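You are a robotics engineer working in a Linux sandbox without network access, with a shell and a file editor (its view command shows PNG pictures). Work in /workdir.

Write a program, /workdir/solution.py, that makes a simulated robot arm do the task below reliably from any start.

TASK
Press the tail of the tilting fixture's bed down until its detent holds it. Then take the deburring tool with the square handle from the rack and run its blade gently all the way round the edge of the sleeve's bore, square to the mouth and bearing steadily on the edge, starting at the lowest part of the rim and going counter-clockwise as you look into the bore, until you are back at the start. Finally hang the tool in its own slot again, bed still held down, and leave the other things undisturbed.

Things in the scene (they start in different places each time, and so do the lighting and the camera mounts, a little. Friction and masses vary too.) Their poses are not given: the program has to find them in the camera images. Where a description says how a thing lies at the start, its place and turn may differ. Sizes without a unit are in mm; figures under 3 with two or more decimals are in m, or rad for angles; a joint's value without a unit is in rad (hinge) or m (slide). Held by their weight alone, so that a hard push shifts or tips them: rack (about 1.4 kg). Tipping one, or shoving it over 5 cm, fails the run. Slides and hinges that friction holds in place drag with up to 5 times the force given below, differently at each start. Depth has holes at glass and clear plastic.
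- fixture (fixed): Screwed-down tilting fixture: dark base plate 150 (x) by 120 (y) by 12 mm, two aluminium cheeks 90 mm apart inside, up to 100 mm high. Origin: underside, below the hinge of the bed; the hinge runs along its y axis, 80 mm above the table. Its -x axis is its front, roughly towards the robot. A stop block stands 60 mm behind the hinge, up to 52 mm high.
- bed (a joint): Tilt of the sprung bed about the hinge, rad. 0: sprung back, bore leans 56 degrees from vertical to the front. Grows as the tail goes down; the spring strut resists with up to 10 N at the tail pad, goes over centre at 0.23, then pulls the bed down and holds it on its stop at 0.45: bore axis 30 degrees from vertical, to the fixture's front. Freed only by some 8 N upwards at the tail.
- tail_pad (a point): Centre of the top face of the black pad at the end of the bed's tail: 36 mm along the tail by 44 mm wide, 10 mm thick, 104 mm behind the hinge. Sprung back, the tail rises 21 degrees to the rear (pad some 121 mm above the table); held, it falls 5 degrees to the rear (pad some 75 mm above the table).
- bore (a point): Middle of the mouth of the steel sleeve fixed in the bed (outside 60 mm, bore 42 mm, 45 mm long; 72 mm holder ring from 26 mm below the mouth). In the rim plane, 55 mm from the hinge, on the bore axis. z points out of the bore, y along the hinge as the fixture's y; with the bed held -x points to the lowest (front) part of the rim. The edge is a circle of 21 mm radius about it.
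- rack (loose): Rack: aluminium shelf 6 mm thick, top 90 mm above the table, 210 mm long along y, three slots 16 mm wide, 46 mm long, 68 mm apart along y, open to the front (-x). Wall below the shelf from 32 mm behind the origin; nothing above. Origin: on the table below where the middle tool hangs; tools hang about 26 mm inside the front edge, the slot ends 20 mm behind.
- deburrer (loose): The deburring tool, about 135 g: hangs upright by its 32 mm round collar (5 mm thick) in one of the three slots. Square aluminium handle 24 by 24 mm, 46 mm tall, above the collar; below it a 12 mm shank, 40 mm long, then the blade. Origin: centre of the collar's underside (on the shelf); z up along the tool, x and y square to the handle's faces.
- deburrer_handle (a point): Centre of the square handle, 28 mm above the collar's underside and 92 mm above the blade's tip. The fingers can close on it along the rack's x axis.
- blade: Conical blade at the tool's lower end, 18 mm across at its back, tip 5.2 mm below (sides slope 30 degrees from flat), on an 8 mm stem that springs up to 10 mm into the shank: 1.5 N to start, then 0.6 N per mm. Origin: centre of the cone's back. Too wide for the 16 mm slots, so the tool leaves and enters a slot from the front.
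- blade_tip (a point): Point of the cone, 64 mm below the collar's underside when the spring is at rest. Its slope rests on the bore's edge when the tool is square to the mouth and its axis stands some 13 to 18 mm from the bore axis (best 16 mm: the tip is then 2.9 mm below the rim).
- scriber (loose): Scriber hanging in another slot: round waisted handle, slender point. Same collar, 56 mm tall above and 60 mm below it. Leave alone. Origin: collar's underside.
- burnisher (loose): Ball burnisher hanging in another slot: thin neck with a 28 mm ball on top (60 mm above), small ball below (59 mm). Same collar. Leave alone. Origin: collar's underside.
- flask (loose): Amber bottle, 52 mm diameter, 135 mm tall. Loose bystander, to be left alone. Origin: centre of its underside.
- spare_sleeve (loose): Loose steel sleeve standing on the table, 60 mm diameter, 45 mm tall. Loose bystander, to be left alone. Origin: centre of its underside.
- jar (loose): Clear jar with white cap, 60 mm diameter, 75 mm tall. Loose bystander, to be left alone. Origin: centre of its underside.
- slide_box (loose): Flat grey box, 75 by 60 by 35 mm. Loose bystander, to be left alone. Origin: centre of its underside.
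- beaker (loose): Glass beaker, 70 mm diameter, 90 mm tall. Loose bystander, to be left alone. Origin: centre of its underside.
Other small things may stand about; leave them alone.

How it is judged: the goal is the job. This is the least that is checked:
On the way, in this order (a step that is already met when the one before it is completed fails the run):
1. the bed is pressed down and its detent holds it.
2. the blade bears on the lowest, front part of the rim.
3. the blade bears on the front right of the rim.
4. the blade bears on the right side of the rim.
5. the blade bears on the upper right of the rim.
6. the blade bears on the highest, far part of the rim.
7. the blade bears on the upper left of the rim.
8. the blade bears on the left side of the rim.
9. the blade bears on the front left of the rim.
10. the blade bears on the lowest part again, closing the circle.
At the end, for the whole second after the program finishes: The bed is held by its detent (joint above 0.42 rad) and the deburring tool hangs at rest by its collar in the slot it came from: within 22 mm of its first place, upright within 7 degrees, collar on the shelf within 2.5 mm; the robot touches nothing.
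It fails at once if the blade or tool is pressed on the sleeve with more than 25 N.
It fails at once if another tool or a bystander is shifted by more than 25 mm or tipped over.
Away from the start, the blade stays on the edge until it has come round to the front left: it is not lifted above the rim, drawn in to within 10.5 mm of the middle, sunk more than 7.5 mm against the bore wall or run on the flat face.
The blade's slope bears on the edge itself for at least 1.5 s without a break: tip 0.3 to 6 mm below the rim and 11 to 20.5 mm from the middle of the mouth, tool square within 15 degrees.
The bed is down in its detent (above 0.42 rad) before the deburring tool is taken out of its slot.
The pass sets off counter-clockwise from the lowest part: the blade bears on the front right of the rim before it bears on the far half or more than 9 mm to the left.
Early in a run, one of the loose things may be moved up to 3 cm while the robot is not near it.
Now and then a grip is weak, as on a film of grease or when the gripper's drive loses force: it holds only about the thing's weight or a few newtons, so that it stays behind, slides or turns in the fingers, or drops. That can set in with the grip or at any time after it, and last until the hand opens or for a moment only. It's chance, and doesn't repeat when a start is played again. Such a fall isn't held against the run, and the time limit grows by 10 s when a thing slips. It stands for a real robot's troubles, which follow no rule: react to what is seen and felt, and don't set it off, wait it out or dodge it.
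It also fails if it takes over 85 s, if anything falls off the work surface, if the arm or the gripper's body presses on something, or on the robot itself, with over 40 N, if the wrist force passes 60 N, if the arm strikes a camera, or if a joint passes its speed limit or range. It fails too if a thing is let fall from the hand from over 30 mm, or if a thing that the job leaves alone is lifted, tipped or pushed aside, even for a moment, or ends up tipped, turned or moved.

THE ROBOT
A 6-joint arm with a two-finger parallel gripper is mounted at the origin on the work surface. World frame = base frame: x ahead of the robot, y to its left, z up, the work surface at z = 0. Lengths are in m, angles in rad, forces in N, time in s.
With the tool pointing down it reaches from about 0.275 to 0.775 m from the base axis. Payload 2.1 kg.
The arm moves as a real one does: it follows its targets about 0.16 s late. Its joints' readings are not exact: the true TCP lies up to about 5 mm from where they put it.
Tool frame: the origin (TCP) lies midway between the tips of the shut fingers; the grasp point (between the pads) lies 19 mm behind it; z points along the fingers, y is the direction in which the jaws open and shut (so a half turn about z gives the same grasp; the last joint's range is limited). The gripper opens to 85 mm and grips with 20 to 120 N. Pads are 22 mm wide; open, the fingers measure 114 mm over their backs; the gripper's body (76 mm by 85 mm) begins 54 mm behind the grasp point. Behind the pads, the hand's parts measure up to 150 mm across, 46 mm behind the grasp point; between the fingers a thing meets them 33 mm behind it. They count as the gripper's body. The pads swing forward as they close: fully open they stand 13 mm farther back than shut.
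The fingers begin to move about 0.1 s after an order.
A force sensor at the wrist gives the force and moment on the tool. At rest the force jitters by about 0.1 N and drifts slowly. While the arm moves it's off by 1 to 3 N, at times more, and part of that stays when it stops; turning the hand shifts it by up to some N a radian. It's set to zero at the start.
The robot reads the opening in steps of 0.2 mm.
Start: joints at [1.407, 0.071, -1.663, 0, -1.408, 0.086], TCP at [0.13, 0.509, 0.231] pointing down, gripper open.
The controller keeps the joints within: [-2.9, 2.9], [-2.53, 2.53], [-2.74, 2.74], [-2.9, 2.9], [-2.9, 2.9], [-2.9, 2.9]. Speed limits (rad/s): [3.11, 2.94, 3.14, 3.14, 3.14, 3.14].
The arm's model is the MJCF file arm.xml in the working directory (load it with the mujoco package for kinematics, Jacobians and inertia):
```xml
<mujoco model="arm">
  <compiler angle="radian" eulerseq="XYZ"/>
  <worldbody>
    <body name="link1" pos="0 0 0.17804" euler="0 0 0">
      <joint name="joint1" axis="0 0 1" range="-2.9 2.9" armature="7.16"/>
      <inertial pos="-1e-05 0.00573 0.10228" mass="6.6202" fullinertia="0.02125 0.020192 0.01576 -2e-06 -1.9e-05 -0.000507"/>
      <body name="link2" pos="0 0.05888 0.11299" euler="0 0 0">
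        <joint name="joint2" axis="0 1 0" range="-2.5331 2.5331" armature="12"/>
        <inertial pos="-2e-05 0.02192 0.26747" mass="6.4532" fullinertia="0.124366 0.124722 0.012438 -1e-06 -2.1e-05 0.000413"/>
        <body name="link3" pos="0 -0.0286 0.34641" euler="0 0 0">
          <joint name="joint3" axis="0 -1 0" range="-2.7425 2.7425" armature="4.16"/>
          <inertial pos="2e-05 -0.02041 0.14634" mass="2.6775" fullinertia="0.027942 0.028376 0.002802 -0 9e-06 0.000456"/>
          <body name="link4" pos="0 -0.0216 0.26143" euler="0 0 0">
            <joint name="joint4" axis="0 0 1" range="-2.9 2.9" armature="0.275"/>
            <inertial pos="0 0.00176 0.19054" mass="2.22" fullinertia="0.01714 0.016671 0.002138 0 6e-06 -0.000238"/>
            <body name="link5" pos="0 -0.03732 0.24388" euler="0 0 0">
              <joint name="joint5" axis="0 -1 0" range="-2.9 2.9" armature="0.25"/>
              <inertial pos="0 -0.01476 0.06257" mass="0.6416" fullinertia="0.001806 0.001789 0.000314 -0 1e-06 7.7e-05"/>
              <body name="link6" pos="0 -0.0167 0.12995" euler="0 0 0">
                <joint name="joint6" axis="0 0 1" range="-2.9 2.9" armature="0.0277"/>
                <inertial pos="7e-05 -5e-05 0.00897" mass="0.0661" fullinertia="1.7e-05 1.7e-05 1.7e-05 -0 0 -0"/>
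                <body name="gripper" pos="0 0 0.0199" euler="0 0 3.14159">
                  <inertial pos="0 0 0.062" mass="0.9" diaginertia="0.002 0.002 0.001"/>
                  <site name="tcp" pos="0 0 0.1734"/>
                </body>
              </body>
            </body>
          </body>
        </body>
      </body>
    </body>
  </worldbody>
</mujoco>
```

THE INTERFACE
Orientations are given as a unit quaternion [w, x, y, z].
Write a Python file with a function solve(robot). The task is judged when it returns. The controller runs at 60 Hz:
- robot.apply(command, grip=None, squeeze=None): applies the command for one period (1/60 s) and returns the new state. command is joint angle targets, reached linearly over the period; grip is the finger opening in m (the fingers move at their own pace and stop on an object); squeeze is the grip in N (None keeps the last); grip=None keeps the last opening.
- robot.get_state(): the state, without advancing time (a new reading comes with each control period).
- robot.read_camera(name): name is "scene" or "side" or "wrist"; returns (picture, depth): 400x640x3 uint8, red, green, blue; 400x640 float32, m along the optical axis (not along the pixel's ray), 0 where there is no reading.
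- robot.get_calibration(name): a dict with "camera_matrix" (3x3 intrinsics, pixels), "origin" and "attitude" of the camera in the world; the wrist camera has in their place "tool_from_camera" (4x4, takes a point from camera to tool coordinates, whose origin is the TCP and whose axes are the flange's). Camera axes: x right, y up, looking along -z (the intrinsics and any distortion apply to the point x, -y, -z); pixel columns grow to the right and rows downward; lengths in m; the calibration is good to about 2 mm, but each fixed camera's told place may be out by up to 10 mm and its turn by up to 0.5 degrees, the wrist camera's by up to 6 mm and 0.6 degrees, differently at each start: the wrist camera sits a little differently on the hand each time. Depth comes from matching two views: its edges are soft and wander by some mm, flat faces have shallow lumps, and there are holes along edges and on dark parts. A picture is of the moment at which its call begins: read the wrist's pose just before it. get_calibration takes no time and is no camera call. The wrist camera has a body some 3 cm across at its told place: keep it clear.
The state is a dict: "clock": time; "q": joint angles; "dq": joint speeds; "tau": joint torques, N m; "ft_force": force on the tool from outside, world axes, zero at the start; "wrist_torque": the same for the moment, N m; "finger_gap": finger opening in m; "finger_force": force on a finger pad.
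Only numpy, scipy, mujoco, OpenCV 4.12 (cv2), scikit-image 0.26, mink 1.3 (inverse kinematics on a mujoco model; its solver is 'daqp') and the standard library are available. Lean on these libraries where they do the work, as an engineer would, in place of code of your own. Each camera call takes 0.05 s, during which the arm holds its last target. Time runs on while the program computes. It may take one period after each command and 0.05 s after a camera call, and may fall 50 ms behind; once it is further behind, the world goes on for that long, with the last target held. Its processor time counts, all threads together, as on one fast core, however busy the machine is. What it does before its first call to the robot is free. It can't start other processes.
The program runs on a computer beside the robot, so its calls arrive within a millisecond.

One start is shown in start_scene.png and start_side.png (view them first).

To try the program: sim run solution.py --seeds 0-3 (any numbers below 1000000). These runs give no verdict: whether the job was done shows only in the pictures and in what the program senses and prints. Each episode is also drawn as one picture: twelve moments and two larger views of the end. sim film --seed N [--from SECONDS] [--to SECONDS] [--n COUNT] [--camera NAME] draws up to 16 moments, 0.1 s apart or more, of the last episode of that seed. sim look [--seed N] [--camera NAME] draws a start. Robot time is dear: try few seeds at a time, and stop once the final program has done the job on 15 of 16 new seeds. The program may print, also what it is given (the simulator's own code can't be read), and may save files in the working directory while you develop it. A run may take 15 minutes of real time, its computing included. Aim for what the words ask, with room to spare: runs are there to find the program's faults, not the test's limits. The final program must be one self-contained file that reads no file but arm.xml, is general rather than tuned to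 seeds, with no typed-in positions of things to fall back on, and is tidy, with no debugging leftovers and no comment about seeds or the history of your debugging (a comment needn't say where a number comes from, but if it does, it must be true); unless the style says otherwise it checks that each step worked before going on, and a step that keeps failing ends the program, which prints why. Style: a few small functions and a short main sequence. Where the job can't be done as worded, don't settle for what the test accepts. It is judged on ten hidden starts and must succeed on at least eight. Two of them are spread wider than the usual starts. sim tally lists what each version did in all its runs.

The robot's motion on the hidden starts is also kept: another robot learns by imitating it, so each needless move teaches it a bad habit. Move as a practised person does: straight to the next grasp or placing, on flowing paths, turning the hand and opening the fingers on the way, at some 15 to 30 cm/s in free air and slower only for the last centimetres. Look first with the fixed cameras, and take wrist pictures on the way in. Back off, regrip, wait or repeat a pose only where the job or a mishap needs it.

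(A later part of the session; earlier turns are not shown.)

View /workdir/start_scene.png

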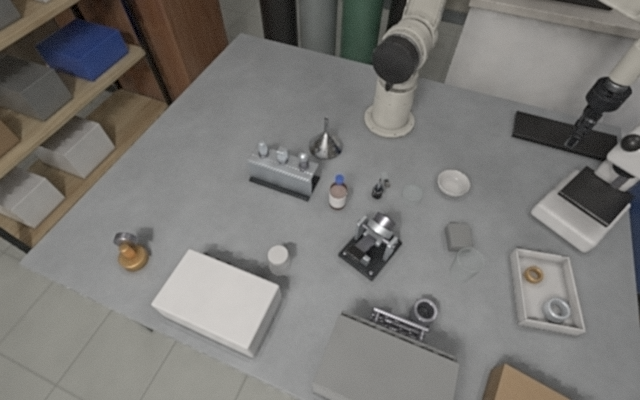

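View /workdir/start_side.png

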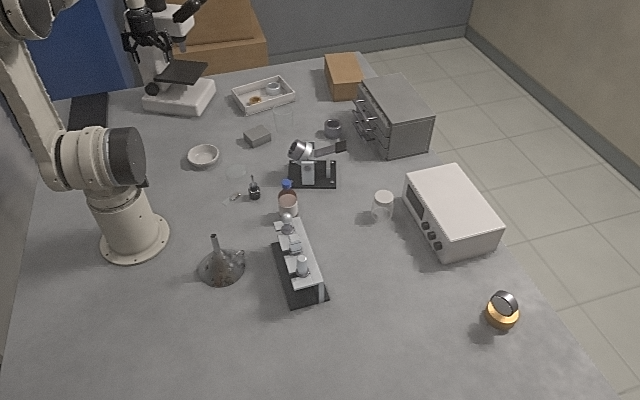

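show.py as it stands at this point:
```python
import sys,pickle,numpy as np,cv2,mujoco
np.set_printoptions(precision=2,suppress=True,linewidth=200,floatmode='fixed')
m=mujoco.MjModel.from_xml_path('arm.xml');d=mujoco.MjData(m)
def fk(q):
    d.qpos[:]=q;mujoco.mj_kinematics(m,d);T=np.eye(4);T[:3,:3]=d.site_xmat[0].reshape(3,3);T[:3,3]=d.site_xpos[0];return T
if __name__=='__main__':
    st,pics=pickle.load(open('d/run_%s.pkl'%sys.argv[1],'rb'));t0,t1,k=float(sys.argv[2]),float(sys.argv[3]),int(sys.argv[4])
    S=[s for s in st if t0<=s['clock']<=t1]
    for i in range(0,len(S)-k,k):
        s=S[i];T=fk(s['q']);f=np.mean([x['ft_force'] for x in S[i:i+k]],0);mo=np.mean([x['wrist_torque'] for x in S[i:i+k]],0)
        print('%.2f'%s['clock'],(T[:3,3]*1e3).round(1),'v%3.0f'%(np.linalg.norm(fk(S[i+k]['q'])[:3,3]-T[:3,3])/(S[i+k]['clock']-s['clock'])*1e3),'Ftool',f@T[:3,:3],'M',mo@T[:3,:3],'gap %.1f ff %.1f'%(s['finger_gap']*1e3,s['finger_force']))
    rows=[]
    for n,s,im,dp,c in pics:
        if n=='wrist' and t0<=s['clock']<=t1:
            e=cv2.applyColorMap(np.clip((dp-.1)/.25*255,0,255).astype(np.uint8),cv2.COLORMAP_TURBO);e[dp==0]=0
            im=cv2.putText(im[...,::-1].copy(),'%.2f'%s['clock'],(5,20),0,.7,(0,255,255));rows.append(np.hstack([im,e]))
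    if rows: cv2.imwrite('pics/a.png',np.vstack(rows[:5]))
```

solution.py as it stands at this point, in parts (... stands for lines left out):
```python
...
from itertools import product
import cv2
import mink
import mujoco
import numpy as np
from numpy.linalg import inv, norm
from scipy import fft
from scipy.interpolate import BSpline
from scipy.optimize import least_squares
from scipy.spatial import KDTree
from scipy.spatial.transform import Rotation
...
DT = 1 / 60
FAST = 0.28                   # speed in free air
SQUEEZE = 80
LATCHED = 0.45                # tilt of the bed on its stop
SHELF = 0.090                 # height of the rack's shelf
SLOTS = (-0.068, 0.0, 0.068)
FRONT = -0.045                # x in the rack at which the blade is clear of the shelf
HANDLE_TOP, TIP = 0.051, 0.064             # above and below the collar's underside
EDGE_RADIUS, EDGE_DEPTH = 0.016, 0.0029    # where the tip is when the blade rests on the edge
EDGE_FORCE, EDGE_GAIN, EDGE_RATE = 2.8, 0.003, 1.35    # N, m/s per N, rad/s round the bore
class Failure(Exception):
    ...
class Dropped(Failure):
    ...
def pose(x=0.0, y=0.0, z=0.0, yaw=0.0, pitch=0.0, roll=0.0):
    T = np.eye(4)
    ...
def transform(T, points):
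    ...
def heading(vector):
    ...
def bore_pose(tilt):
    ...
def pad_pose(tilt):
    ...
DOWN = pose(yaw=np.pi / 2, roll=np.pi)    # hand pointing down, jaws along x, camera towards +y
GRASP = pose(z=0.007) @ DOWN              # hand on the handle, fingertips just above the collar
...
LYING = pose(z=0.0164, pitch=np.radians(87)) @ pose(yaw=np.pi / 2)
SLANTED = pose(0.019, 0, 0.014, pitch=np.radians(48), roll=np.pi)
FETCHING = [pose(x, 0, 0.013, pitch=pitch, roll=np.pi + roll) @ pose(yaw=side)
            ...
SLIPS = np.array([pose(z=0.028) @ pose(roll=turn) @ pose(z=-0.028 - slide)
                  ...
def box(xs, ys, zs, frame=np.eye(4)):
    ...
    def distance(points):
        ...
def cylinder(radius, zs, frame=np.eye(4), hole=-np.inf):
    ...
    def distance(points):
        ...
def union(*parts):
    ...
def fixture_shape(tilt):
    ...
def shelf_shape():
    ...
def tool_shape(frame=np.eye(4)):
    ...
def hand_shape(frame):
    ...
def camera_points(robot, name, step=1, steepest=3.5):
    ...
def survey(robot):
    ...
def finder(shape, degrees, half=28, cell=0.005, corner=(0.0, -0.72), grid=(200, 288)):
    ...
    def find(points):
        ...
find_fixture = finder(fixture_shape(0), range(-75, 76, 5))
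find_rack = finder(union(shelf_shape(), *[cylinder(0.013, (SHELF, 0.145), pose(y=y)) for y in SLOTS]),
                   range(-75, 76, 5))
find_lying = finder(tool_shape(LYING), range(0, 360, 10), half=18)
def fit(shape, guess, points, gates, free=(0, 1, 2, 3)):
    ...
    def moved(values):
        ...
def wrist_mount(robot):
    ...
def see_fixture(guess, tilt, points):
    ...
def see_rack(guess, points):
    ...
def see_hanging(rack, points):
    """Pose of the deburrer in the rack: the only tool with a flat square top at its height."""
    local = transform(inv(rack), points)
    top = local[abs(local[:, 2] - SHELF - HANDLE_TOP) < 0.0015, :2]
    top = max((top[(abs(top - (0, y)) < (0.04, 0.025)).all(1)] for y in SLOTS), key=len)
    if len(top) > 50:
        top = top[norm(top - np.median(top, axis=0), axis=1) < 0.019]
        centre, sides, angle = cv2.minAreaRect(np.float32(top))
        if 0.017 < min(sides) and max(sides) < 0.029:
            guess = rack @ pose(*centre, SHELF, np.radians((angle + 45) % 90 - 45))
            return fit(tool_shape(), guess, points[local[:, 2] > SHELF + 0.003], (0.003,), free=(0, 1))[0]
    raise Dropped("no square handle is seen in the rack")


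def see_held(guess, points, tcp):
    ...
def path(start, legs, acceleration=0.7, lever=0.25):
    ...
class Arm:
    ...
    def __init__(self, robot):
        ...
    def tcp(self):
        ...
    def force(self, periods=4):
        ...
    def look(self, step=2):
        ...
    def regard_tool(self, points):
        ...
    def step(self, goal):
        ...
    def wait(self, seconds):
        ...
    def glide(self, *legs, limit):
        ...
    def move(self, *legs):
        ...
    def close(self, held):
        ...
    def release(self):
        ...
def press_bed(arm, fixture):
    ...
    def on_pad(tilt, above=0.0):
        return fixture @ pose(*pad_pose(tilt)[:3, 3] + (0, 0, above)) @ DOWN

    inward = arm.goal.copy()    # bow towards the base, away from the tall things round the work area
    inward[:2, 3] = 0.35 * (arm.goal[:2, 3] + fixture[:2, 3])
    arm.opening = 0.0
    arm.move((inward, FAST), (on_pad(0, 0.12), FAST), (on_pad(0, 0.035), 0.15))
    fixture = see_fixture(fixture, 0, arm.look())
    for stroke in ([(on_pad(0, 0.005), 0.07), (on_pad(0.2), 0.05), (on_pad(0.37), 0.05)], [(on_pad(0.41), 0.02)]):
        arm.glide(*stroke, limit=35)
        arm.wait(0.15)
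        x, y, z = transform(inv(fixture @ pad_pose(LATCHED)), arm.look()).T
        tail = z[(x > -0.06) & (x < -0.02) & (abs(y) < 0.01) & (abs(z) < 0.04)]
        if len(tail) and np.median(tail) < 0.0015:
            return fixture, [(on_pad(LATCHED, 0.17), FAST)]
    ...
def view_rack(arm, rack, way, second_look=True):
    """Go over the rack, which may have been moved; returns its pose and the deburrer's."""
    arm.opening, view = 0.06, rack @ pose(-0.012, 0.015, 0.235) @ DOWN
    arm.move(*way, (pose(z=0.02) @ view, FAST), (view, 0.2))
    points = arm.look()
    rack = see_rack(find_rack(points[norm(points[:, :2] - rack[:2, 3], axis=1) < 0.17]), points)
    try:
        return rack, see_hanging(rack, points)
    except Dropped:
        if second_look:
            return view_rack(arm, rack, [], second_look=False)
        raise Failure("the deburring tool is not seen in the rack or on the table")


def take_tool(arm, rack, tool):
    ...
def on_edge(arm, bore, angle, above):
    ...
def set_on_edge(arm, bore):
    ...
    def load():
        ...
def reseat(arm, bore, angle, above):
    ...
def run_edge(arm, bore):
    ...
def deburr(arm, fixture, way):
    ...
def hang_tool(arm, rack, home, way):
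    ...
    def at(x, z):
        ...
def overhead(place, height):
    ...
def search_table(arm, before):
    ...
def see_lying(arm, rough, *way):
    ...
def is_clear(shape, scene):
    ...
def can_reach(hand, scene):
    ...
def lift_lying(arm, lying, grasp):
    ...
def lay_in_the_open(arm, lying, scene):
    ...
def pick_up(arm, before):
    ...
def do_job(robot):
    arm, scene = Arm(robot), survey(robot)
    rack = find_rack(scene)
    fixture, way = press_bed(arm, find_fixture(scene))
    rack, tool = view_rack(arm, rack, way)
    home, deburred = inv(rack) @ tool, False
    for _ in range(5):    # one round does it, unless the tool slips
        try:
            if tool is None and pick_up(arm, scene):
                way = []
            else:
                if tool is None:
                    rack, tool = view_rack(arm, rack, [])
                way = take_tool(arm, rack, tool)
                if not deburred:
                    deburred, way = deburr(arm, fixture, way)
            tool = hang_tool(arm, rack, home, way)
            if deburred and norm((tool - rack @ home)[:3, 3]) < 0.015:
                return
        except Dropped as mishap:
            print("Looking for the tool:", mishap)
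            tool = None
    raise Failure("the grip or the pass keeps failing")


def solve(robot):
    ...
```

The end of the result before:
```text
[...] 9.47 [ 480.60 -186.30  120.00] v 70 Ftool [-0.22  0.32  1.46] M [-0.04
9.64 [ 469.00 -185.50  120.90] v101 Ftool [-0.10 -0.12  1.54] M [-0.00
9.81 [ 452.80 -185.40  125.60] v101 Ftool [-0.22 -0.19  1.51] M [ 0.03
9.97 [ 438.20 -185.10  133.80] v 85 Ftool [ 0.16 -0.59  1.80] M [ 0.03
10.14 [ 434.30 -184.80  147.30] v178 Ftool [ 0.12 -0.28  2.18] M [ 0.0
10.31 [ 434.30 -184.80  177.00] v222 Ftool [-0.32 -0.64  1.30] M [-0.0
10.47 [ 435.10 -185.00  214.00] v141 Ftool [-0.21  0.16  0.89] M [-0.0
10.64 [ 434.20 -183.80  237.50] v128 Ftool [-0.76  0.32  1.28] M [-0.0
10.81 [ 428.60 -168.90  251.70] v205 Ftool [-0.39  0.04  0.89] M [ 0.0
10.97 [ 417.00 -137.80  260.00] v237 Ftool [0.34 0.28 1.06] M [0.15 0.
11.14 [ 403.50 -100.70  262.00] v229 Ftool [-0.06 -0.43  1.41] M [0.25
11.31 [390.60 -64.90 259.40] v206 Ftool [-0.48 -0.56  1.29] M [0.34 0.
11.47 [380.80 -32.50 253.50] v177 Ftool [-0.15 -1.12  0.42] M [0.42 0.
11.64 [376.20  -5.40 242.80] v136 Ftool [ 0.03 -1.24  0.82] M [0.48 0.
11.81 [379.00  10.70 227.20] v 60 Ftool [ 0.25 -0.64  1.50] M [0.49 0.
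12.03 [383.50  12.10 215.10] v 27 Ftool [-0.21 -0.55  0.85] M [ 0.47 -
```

```bash
cd /workdir; python - <<'E'
s=open('solution.py').read()
s=s.replace('''rack @ pose(-0.012, 0.015, 0.235) @ DOWN
    arm.move(*way, (pose(z=0.02) @ view, FAST), (view, 0.2))''','''rack @ pose(-0.01, 0.05, 0.26) @ DOWN
    arm.move(*way, (view, FAST))''')
s=s.replace('''    top = max((top[(abs(top - (0, y)) < (0.04, 0.025)).all(1)] for y in SLOTS), key=len)
    if len(top) > 50:
        top = top[norm(top - np.median(top, axis=0), axis=1) < 0.019]
        centre, sides, angle = cv2.minAreaRect(np.float32(top))
        if 0.017 < min(sides) and max(sides) < 0.029:
''','''    for y in SLOTS:
        patch = top[(abs(top - (0, y)) < (0.04, 0.025)).all(1)]
        spread = norm(patch - np.median(patch, axis=0), axis=1) if len(patch) else np.zeros(0)
        if np.sum(spread < 0.019) < 50:
            continue
        centre, sides, angle = cv2.minAreaRect(np.float32(patch[spread < 0.019]))
        filled = np.mean(norm(patch - centre, axis=1) < 0.007) > 0.18    # a ball gives only a ring
        if filled and 0.017 < min(sides) and max(sides) < 0.029:
''')
s=s.replace('''            return fixture, [(on_pad(LATCHED, 0.17), FAST)]''','''            return fixture, [(on_pad(LATCHED, 0.18), FAST)]''')
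open('solution.py','w').write(s)
E
cat > t11.py <<'E'
from solution import *
from show import fk
import pickle,glob
class Rb:
    def __init__(s,p): s.p={x[0]:x for x in p}
    def get_calibration(s,n): return s.p[n][4]
    def read_camera(s,n): return s.p[n][2:4]
    def get_state(s): return s.p['wrist'][1]
for f in glob.glob('d/run_*'):
    st,pics=pickle.load(open(f,'rb'));C=wrist_mount(Rb(pics[:3]));rb=Rb(pics[:6])
    P=transform(fk(rb.get_state()['q'])@C,camera_points(rb,'wrist',2));R=see_rack(find_rack(P),P);L=transform(inv(R),P);top=L[abs(L[:,2]-.141)<.0015,:2];o=[]
    for y in SLOTS:
        p=top[(abs(top-(0,y))<(.04,.025)).all(1)]
        if len(p)>5:
            c,sd,a=cv2.minAreaRect(np.float32(p));o.append((len(p),round(float(np.mean(norm(p-c,axis=1)<.007)),2),round(min(sd)*1e3),round(max(sd)*1e3)))
        else:o.append(None)
    print(o,(inv(R)@see_hanging(R,P))[:2,3]*1e3)
E
python t11.py
```

```text
[(214, 0.36, 21, 21), (40, 0.68, 7, 22), None] [  1.12 -65.70]
[(37, 0.65, 7, 21), (278, 0.36, 20, 22), None] [-2.67  2.07]
[(44, 0.55, 9, 22), (276, 0.37, 21, 22), None] [-3.13 -1.45]
[(40, 0.65, 8, 21), (263, 0.33, 21, 21), None] [ 2.39 -1.06]
[(229, 0.32, 21, 22), (37, 0.65, 7, 22), None] [ -5.16 -67.13]
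[(211, 0.37, 19, 21), (40, 0.45, 11, 23), None] [  3.08 -70.33]
[(224, 0.33, 21, 21), (39, 0.54, 8, 22), None] [  3.12 -68.34]
[(16, 0.75, 5, 17), (30, 0.57, 8, 22), (328, 0.36, 21, 22)] [ 1.38 67.91]
[(200, 0.38, 19, 22), (41, 0.56, 7, 23), None] [  2.07 -69.62]
[(42, 0.55, 9, 22), (22, 0.77, 4, 18), (371, 0.35, 22, 22)] [-1.26 67.05]
[(202, 0.35, 20, 21), (34, 0.56, 8, 22), None] [  0.95 -66.53]
[(214, 0.36, 20, 21), (15, 1.0, 3, 14), (44, 0.48, 13, 24)] [  5.62 -68.46]
[(209, 0.35, 20, 22), (16, 0.88, 4, 15), (25, 0.68, 8, 24)] [ -3.85 -67.56]
[(206, 0.35, 20, 22), (36, 0.67, 9, 22), None] [  3.30 -67.72]
[(21, 0.81, 5, 19), (26, 0.65, 8, 22), (351, 0.32, 22, 22)] [-2.40 67.42]
[(39, 0.69, 7, 21), (21, 0.71, 4, 18), (375, 0.34, 22, 22)] [ 7.22 67.57]
[(21, 0.76, 4, 17), (280, 0.34, 21, 22), (30, 0.53, 10, 23)] [-0.87  0.85]
[(45, 0.62, 7, 23), (16, 0.69, 4, 16), (353, 0.34, 21, 22)] [ 1.20 67.36]
[(197, 0.31, 22, 23), (28, 0.54, 11, 24), None] [  5.31 -66.56]
[(204, 0.34, 21, 22), (16, 0.75, 4, 17), (22, 0.5, 10, 23)] [ -1.35 -65.90]
```

```bash
cd /workdir; python - <<'E'
s=open('solution.py').read()
a=s.index("    for y in SLOTS:\n        patch");b=s.index("            guess = rack @ pose(*centre")
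s=s[:a]+'''    top = max((top[(abs(top - (0, y)) < (0.04, 0.025)).all(1)] for y in SLOTS), key=len)
    if len(top) > 50:
        top = top[norm(top - np.median(top, axis=0), axis=1) < 0.019]
        centre, sides, angle = cv2.minAreaRect(np.float32(top))
        if 0.017 < min(sides) and max(sides) < 0.029:
'''+s[b:]
open('solution.py','w').write(s)
E
sim run solution.py --seeds 100-107
```

```text
seed 100: ran (25.54 s, 0.06 s of it while the program computed)
  peaks (forces smoothed over 0.04 s; joint_speed as a share of its limit): {'wrist_N': 10.78, 'joint_speed': 0.39}
  printed:
    Pass made with 2.3 to 3.6 N on the edge.
    Done: bed latched, edge deburred, tool back in its slot.
seed 101: ran (24.02 s)
  peaks (forces smoothed over 0.04 s; joint_speed as a share of its limit): {'wrist_N': 10.52, 'joint_speed': 0.34}
  printed:
    Pass made with 2.3 to 3.4 N on the edge.
    Done: bed latched, edge deburred, tool back in its slot.
seed 102: ran (26.02 s)
  peaks (forces smoothed over 0.04 s; joint_speed as a share of its limit): {'wrist_N': 9.52, 'joint_speed': 0.28}
  printed:
    Pass made with 2.3 to 3.4 N on the edge.
    Done: bed latched, edge deburred, tool back in its slot.
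seed 103: ran (24.37 s)
  peaks (forces smoothed over 0.04 s; joint_speed as a share of its limit): {'wrist_N': 10.91, 'joint_speed': 0.3}
  printed:
    Pass made with 2.4 to 3.2 N on the edge.
    Done: bed latched, edge deburred, tool back in its slot.
seed 104: ran (27.18 s)
  peaks (forces smoothed over 0.04 s; joint_speed as a share of its limit): {'wrist_N': 10.28, 'joint_speed': 0.31}
  printed:
    Pass made with 2.3 to 3.5 N on the edge.
    Done: bed latched, edge deburred, tool back in its slot.
seed 105: stopped at 85.00 s: out of time (85.0 s)
  peaks (forces smoothed over 0.04 s; joint_speed as a share of its limit): {'wrist_N': 18.48, 'joint_speed': 0.29}
  printed:
    Pass made with -0.8 to 4.0 N on the edge.
    Pass made with -0.3 to 3.9 N on the edge.
    Pass made with -1.4 to 3.9 N on the edge.
seed 106: ran (25.6 s)
  peaks (forces smoothed over 0.04 s; joint_speed as a share of its limit): {'wrist_N': 9.88, 'joint_speed': 0.26}
  printed:
    Pass made with 2.3 to 3.4 N on the edge.
    Done: bed latched, edge deburred, tool back in its slot.
seed 107: ran (27.23 s)
  peaks (forces smoothed over 0.04 s; joint_speed as a share of its limit): {'wrist_N': 9.35, 'joint_speed': 0.27}
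  printed:
    Pass made with 2.4 to 3.4 N on the edge.
    Done: bed latched, edge deburred, tool back in its slot.
seed 100 drawn, picture: /workdir/pics/film_45_100.png
seed 101 drawn, picture: /workdir/pics/film_45_101.png
seed 102 drawn, picture: /workdir/pics/film_45_102.png
seed 103 drawn, picture: /workdir/pics/film_45_103.png
seed 104 drawn, picture: /workdir/pics/film_45_104.png
seed 105 drawn, picture: /workdir/pics/film_45_105.png
seed 106 drawn, picture: /workdir/pics/film_45_106.png
seed 107 drawn, picture: /workdir/pics/film_45_107.png
8 run
```

View /workdir/pics/film_45_105.png

```bash
cd /workdir; (sed 's/for _ in range(5):/for _ in range(1):/' solution.py; cat hooks.py; echo FAULT=None) > dev.py; sim run dev.py --seeds 105-105; f=$(ls -t d | head -1 | tr -dc 0-9); echo $f; python show.py $f 12 27 10
```

View /workdir/pics/a.png

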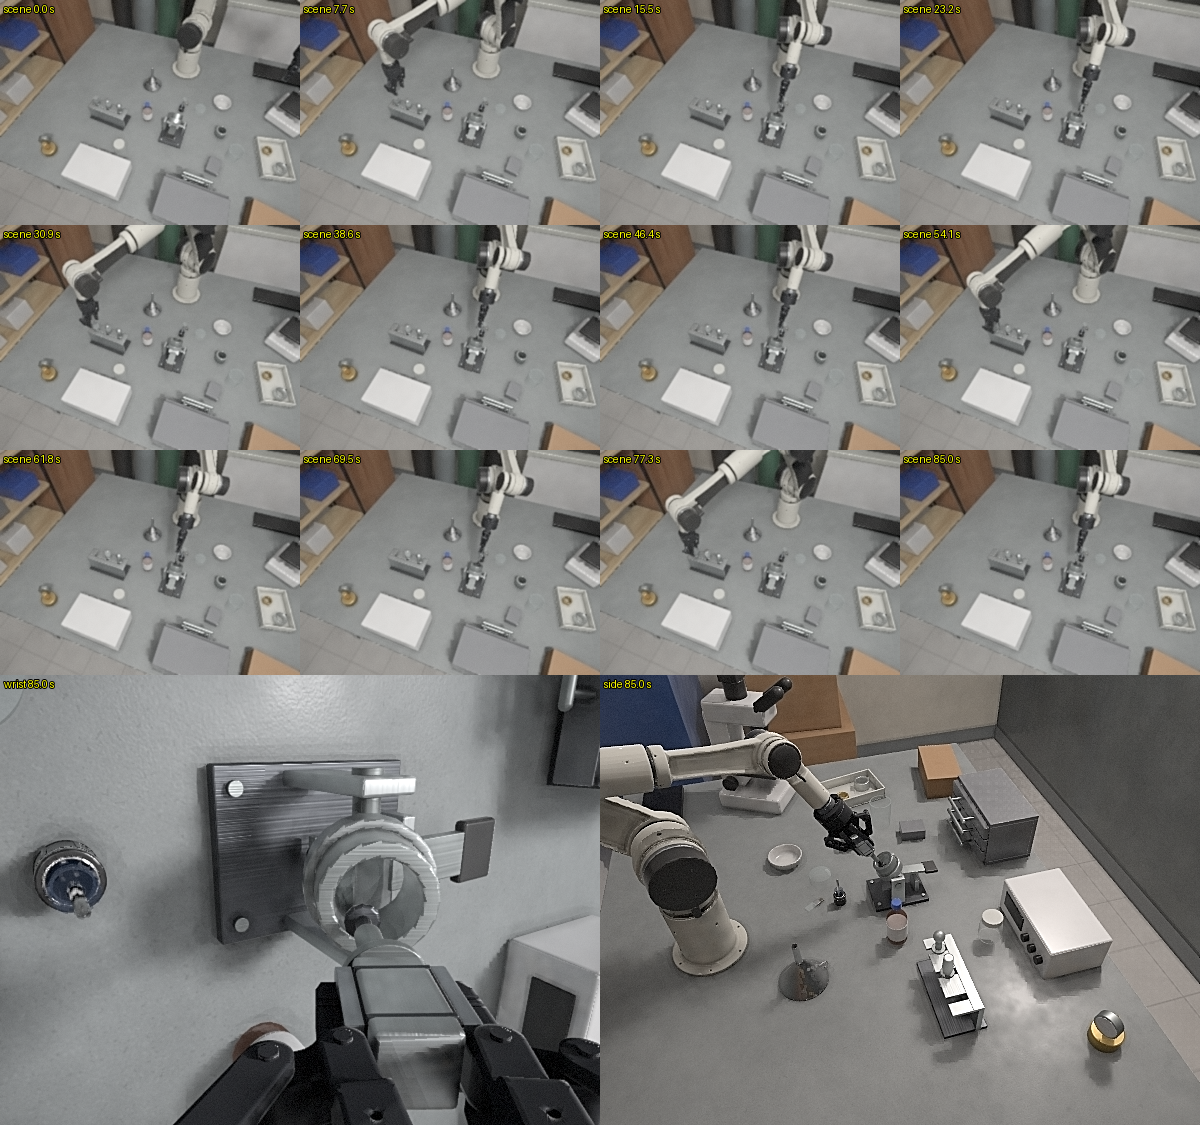

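```text
seed 105: ran (31.47 s, 0.2 s of it while the program computed)
  peaks (forces smoothed over 0.04 s; joint_speed as a share of its limit): {'wrist_N': 18.15, 'joint_speed': 0.29}
  printed:
    6.9 see_hanging ([533.1, -302.4, 1.1, -2.7, 0.0, 0.0], [3.7, -67.7, 90.0, 4.5, 0.0, 0.0])
    9.7 see_held [-0.0, 0.5, -0.7, 0.0, 0.0, -0.3]
    9.7 take_tool 
    13.2 see_held [0.0, 0.7, -0.5, 0.0, 0.0, -0.0]
    15.0 see_held [-0.0, 0.6, -0.6, 0.0, 0.0, -0.2]
    16.4 see_held [-0.0, 0.5, -0.6, 0.0, 0.0, -0.2]
    18.2 see_held [-0.0, 0.9, -0.6, 0.0, 0.0, 0.4]
    22.1 see_held [-0.0, 0.7, -0.5, 0.0, 0.0, 0.0]
    23.6 see_held [0.0, 0.6, -0.5, 0.0, 0.0, -0.1]
    Pass made with -0.4 to 3.8 N on the edge.
    24.6 run_edge ((np.False_, np.float64(6.583333333333323)), [0.1, 0.2, 0.0, 0.1, -0.0, -0.0, -0.3, -0.0, -0.1, 0.2, 0.9, -0.0, -0.1, 3.0, 3.4, 3.6, 3.4, 3.5, 3.3, 2.8, 2.4, 1.9, 0.4, -0.1, 1.6, 1.1, -0.1, 0.0, 0.0, -0.1])
    24.6 deburr 
    27.6 see_held [-0.0, 0.9, -0.6, 0.0, 0.0, 0.3]
    30.1 see_hanging ([531.2, -300.2, 0.9, -2.1, 0.0, 0.0], [10.3, -67.9, 90.0, 5.3, 0.0, 0.0])
    30.1 hang_tool ('peak xy,z', array([0.8, 0.3]))
    Stopped: the grip or the pass keeps failing
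    d/run_72977.pkl
seed 105 drawn, picture: /workdir/pics/film_46_105.png
1 run
72977
12.00 [ 436.50 -161.40  261.90] v262 Ftool [ 0.66 -0.25  1.77] M [ 0.25  0.00 -0.00] gap 23.2 ff 79.3
12.17 [ 427.00 -118.70  260.20] v244 Ftool [ 0.20 -1.01  1.13] M [ 0.29  0.00 -0.00] gap 23.2 ff 79.4
12.33 [418.50 -79.00 257.40] v227 Ftool [-0.04 -0.52  1.45] M [ 0.33  0.01 -0.00] gap 23.2 ff 79.4
12.50 [411.30 -42.10 253.60] v208 Ftool [-0.01 -1.24  1.08] M [ 0.37  0.01 -0.01] gap 23.2 ff 79.4
12.67 [405.80  -8.30 248.30] v187 Ftool [ 0.21 -1.10  0.84] M [ 0.40  0.01 -0.01] gap 23.2 ff 79.4
12.83 [402.70  21.70 240.80] v159 Ftool [ 0.12 -0.91  0.55] M [ 0.43  0.03 -0.01] gap 23.2 ff 79.4
13.00 [403.50  45.60 229.40] v 75 Ftool [ 0.56 -1.14  1.08] M [ 0.45  0.06 -0.01] gap 23.2 ff 79.4
13.22 [408.10  54.00 216.20] v 18 Ftool [-0.06 -0.98  0.93] M [ 0.45  0.00 -0.01] gap 23.2 ff 79.4
13.38 [410.40  54.30 214.30] v 59 Ftool [-0.09 -0.84  0.38] M [ 0.43  0.00 -0.01] gap 23.2 ff 79.4
13.55 [415.50  55.30 206.00] v 62 Ftool [ 0.06 -0.74  0.65] M [ 0.44  0.01 -0.01] gap 23.2 ff 79.4
13.72 [420.50  56.10 197.00] v 45 Ftool [-0.00 -0.84  1.06] M [ 0.44  0.01 -0.02] gap 23.2 ff 79.4
13.88 [424.70  56.60 190.70] v 32 Ftool [ 0.07 -0.79  0.99] M [ 0.44  0.01 -0.01] gap 23.2 ff 79.4
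14.05 [427.40  56.80 186.10] v 18 Ftool [-0.03 -1.00  0.87] M [ 0.44  0.01 -0.01] gap 23.2 ff 79.4
14.22 [429.20  56.90 183.70] v 12 Ftool [ 0.13 -1.01  0.88] M [ 0.44  0.01 -0.02] gap 23.2 ff 79.4
14.38 [430.10  56.90 181.90] v  8 Ftool [ 0.03 -0.91  0.90] M [ 0.44  0.00 -0.01] gap 23.2 ff 79.4
14.55 [430.90  57.00 180.70] v  9 Ftool [ 0.01 -1.02  0.77] M [ 0.43  0.01 -0.02] gap 23.2 ff 79.4
14.72 [431.60  57.00 179.50] v  8 Ftool [ 0.08 -1.01  0.79] M [ 0.43  0.01 -0.02] gap 23.2 ff 79.4
14.88 [432.20  57.00 178.30] v  3 Ftool [ 0.03 -0.94  0.82] M [ 0.44  0.01 -0.01] gap 23.2 ff 79.4
15.10 [432.40  57.00 177.70] v 12 Ftool [ 0.14 -0.82  1.05] M [ 0.44  0.01 -0.01] gap 23.2 ff 79.4
15.27 [431.00  56.30 179.00] v 27 Ftool [ 0.02 -0.85  0.64] M [ 0.44 -0.01 -0.02] gap 23.2 ff 79.4
15.43 [429.60  56.80 183.20] v 12 Ftool [-0.01 -0.84  0.95] M [ 0.44  0.00 -0.01] gap 23.2 ff 79.4
15.60 [430.10  56.90 181.40] v 11 Ftool [ 0.14 -0.96  1.02] M [ 0.44  0.00 -0.02] gap 23.2 ff 79.4
15.77 [430.50  55.40 180.50] v 19 Ftool [-0.02 -1.08  0.89] M [ 0.44  0.01 -0.02] gap 23.2 ff 79.4
15.93 [431.30  52.40 181.10] v 22 Ftool [ 0.15 -0.90  0.97] M [ 0.44 -0.00 -0.01] gap 23.2 ff 79.4
16.10 [432.70  49.20 182.00] v 20 Ftool [ 0.08 -1.01  0.96] M [ 0.44 -0.00 -0.01] gap 23.2 ff 79.4
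16.27 [434.40  46.40 182.90] v  5 Ftool [ 1.26 -0.81  1.04] M [ 0.40  0.28 -0.01] gap 23.2 ff 79.4
16.48 [435.20  45.70 183.20] v  6 Ftool [ 1.80 -0.49  1.39] M [ 0.32  0.42 -0.01] gap 23.2 ff 79.3
16.65 [434.50  45.60 183.90] v 22 Ftool [ 0.56 -0.77  1.01] M [ 0.40  0.07 -0.01] gap 23.2 ff 79.4
16.82 [432.40  48.30 185.10] v 15 Ftool [ 0.09 -0.82  0.92] M [ 0.45  0.01 -0.01] gap 23.2 ff 79.3
16.98 [432.50  49.30 182.80] v 13 Ftool [ 0.12 -0.96  0.86] M [ 0.45  0.01 -0.01] gap 23.2 ff 79.3
17.15 [433.20  47.50 181.80] v 22 Ftool [ 0.76 -0.69  1.14] M [ 0.40  0.19 -0.01] gap 23.2 ff 79.3
17.32 [435.60  45.40 183.50] v 20 Ftool [ 4.67 -0.73  1.03] M [ 0.38  1.16 -0.01] gap 23.2 ff 79.3
17.48 [438.20  43.90 184.90] v 17 Ftool [ 9.69 -2.55  0.56] M [0.85 2.44 0.00] gap 23.2 ff 79.4
17.65 [440.70  43.20 186.10] v 15 Ftool [13.53 -5.25  0.15] M [1.54 3.46 0.00] gap 23.2 ff 79.5
17.82 [443.00  43.00 187.00] v  9 Ftool [15.03 -7.54  0.22] M [2.15 3.85 0.01] gap 23.2 ff 79.5
17.98 [444.40  43.20 187.50] v  4 Ftool [15.82 -8.66  0.91] M [2.40 4.09 0.01] gap 23.2 ff 79.5
18.15 [445.00  43.40 187.70] v  0 Ftool [15.92 -8.96  1.35] M [2.47 4.11 0.00] gap 23.2 ff 79.6
18.37 [445.00  43.40 187.70] v 16 Ftool [15.87 -7.64  3.44] M [ 2.17  4.13 -0.00] gap 23.2 ff 79.6
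18.53 [443.60  43.00 189.90] v 13 Ftool [ 1.75 -0.52 -1.21] M [ 0.43  0.38 -0.01] gap 23.2 ff 79.8
18.70 [442.40  41.20 189.60] v  6 Ftool [ 1.93 -0.75 -1.89] M [ 0.45  0.46 -0.01] gap 23.2 ff 79.8
18.87 [442.60  41.10 188.60] v 10 Ftool [ 2.11 -1.89 -2.27] M [ 0.67  0.49 -0.01] gap 23.2 ff 79.8
19.03 [444.20  41.10 189.20] v 22 Ftool [ 1.90 -2.65 -2.36] M [ 0.84  0.49 -0.02] gap 23.2 ff 80.0
19.20 [447.20  41.40 191.30] v 21 Ftool [ 1.68 -3.11 -2.63] M [ 0.98  0.43 -0.01] gap 23.2 ff 80.0
19.37 [450.00  42.40 193.10] v 22 Ftool [ 0.98 -3.18 -2.58] M [ 1.00  0.32 -0.01] gap 23.2 ff 80.0
19.53 [452.40  44.50 195.10] v 23 Ftool [ 0.58 -3.53 -2.76] M [ 1.04  0.22 -0.02] gap 23.2 ff 80.0
19.70 [454.50  47.20 196.80] v 24 Ftool [ 0.35 -2.51 -2.55] M [ 0.80  0.04 -0.02] gap 23.2 ff 80.0
19.87 [456.30  50.30 198.50] v 21 Ftool [-0.79 -1.19 -2.28] M [ 0.48 -0.24 -0.02] gap 23.2 ff 80.0
20.03 [457.10  53.60 199.00] v 22 Ftool [-0.55 -0.98 -2.47] M [ 0.45 -0.11 -0.02] gap 23.2 ff 80.0
20.20 [457.20  57.30 199.10] v 22 Ftool [-1.02 -0.81 -2.57] M [ 0.43 -0.17 -0.01] gap 23.2 ff 80.0
20.37 [456.90  60.90 199.20] v 22 Ftool [-0.59 -0.46 -2.51] M [ 0.39 -0.13 -0.01] gap 23.2 ff 80.0
20.53 [455.90  64.40 198.50] v 24 Ftool [-1.02 -1.28 -2.23] M [ 0.59 -0.19 -0.01] gap 23.2 ff 80.0
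20.70 [453.50  67.10 196.60] v 20 Ftool [-1.59 -1.95 -1.94] M [ 0.73 -0.36 -0.01] gap 23.2 ff 79.9
20.87 [451.50  69.60 195.80] v 21 Ftool [-1.28 -1.59 -1.75] M [ 0.65 -0.33 -0.00] gap 23.2 ff 79.9
21.03 [448.90  71.50 194.40] v 21 Ftool [-1.33 -1.21 -1.58] M [ 0.54 -0.32 -0.01] gap 23.2 ff 79.9
21.20 [446.00  72.60 192.70] v 21 Ftool [-1.03 -0.85 -1.25] M [ 0.48 -0.27 -0.00] gap 23.2 ff 79.8
21.37 [443.00  72.90 190.80] v 22 Ftool [-0.80 -0.51 -1.13] M [ 0.42 -0.23 -0.00] gap 23.2 ff 79.8
21.53 [440.10  72.50 188.80] v 21 Ftool [-0.69 -0.37 -0.79] M [ 0.38 -0.18 -0.00] gap 23.2 ff 79.7
21.70 [437.40  71.30 186.90] v 22 Ftool [-0.33 -0.55  0.15] M [ 0.39 -0.09 -0.01] gap 23.2 ff 79.7
21.87 [435.10  69.40 184.90] v 14 Ftool [-0.13 -0.73  0.95] M [ 0.44 -0.02 -0.01] gap 23.2 ff 79.6
22.03 [434.20  68.00 183.30] v  1 Ftool [ 0.02 -0.67  1.07] M [ 0.44  0.01 -0.00] gap 23.2 ff 79.6
22.25 [434.10  67.90 183.40] v 23 Ftool [-0.09 -1.13  0.94] M [ 0.46 -0.01 -0.01] gap 23.2 ff 79.6
22.42 [434.80  69.50 186.80] v 17 Ftool [-0.15 -0.65  0.10] M [ 0.38 -0.07 -0.02] gap 23.2 ff 79.6
22.58 [436.80  70.90 185.40] v  6 Ftool [-0.77 -0.60 -1.37] M [ 0.36 -0.21 -0.02] gap 23.2 ff 79.8
22.75 [436.70  70.30 184.60] v 18 Ftool [-0.51 -0.28 -1.20] M [ 0.28 -0.20 -0.01] gap 23.2 ff 79.8
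22.92 [434.80  68.50 183.30] v 22 Ftool [ 0.02 -0.91  0.91] M [ 0.43 -0.02 -0.01] gap 23.2 ff 79.4
23.08 [432.80  65.60 182.10] v 22 Ftool [ 0.16 -0.82  1.16] M [ 0.45 -0.01 -0.01] gap 23.2 ff 79.4
23.25 [431.50  62.20 181.30] v 22 Ftool [ 0.01 -0.84  0.89] M [ 0.45 -0.00 -0.01] gap 23.2 ff 79.4
23.42 [430.90  58.70 180.90] v 15 Ftool [-0.20 -0.92  0.87] M [ 0.44 -0.00 -0.01] gap 23.2 ff 79.4
23.58 [430.80  56.30 180.80] v  1 Ftool [-0.07 -1.04  0.94] M [ 0.44  0.00 -0.02] gap 23.2 ff 79.4
23.80 [430.60  56.10 180.80] v 19 Ftool [-0.29 -0.95  0.98] M [ 0.44 -0.01 -0.02] gap 23.2 ff 79.4
23.97 [429.10  57.90 182.90] v 19 Ftool [ 0.05 -0.95  0.87] M [ 0.44  0.01 -0.01] gap 23.2 ff 79.4
24.13 [430.10  60.70 181.90] v  8 Ftool [-0.01 -0.87  0.99] M [ 0.45  0.01 -0.01] gap 23.2 ff 79.4
24.30 [430.80  59.90 181.10] v 17 Ftool [-0.16 -0.86  1.09] M [ 0.44  0.01 -0.01] gap 23.2 ff 79.4
24.47 [430.90  57.00 181.00] v 22 Ftool [-0.05 -0.85  1.10] M [ 0.44 -0.00 -0.01] gap 23.2 ff 79.4
24.63 [431.20  53.40 181.10] v 30 Ftool [-0.00 -1.01  1.50] M [ 0.44 -0.01 -0.01] gap 23.2 ff 79.4
24.80 [427.90  51.30 184.30] v126 Ftool [ 0.21 -1.30  1.82] M [ 0.46  0.02 -0.01] gap 23.2 ff 79.4
24.97 [419.70  46.50 202.90] v174 Ftool [ 0.36 -0.65  0.42] M [ 0.44  0.04 -0.01] gap 23.2 ff 79.4
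25.13 [413.00  28.70 224.80] v198 Ftool [-0.24 -1.36  0.64] M [ 0.42  0.02 -0.01] gap 23.2 ff 79.4
25.30 [410.90   0.00 241.00] v215 Ftool [-0.05 -1.59  0.72] M [ 0.39  0.01 -0.01] gap 23.2 ff 79.4
25.47 [412.70 -34.30 251.40] v231 Ftool [ 0.41 -1.21  0.94] M [ 0.35  0.00 -0.01] gap 23.2 ff 79.5
25.63 [417.50 -71.90 258.20] v245 Ftool [ 0.35 -0.27  0.62] M [ 0.31  0.01 -0.01] gap 23.2 ff 79.6
25.80 [ 424.50 -112.00  262.50] v259 Ftool [-0.04 -0.47  1.37] M [ 0.27  0.00 -0.01] gap 23.2 ff 79.6
25.97 [ 433.30 -154.20  264.70] v261 Ftool [ 0.41 -0.46  1.07] M [ 0.22 -0.01 -0.01] gap 23.2 ff 79.6
26.13 [ 443.00 -196.60  265.30] v259 Ftool [-0.11 -0.70  1.11] M [ 0.17 -0.01 -0.01] gap 23.2 ff 79.6
26.30 [ 452.50 -238.70  264.90] v252 Ftool [-0.32 -0.10  1.60] M [ 0.12 -0.01 -0.01] gap 23.2 ff 79.6
26.47 [ 461.70 -279.60  262.80] v243 Ftool [-0.28 -0.04  0.79] M [ 0.08 -0.01 -0.00] gap 23.2 ff 79.6
26.63 [ 470.60 -318.90  257.90] v215 Ftool [-0.29 -0.09  0.97] M [ 0.03 -0.05 -0.00] gap 23.2 ff 79.6
26.80 [ 478.00 -352.00  246.60] v129 Ftool [-0.85  0.32  1.00] M [-0.01 -0.08 -0.01] gap 23.2 ff 79.6
```

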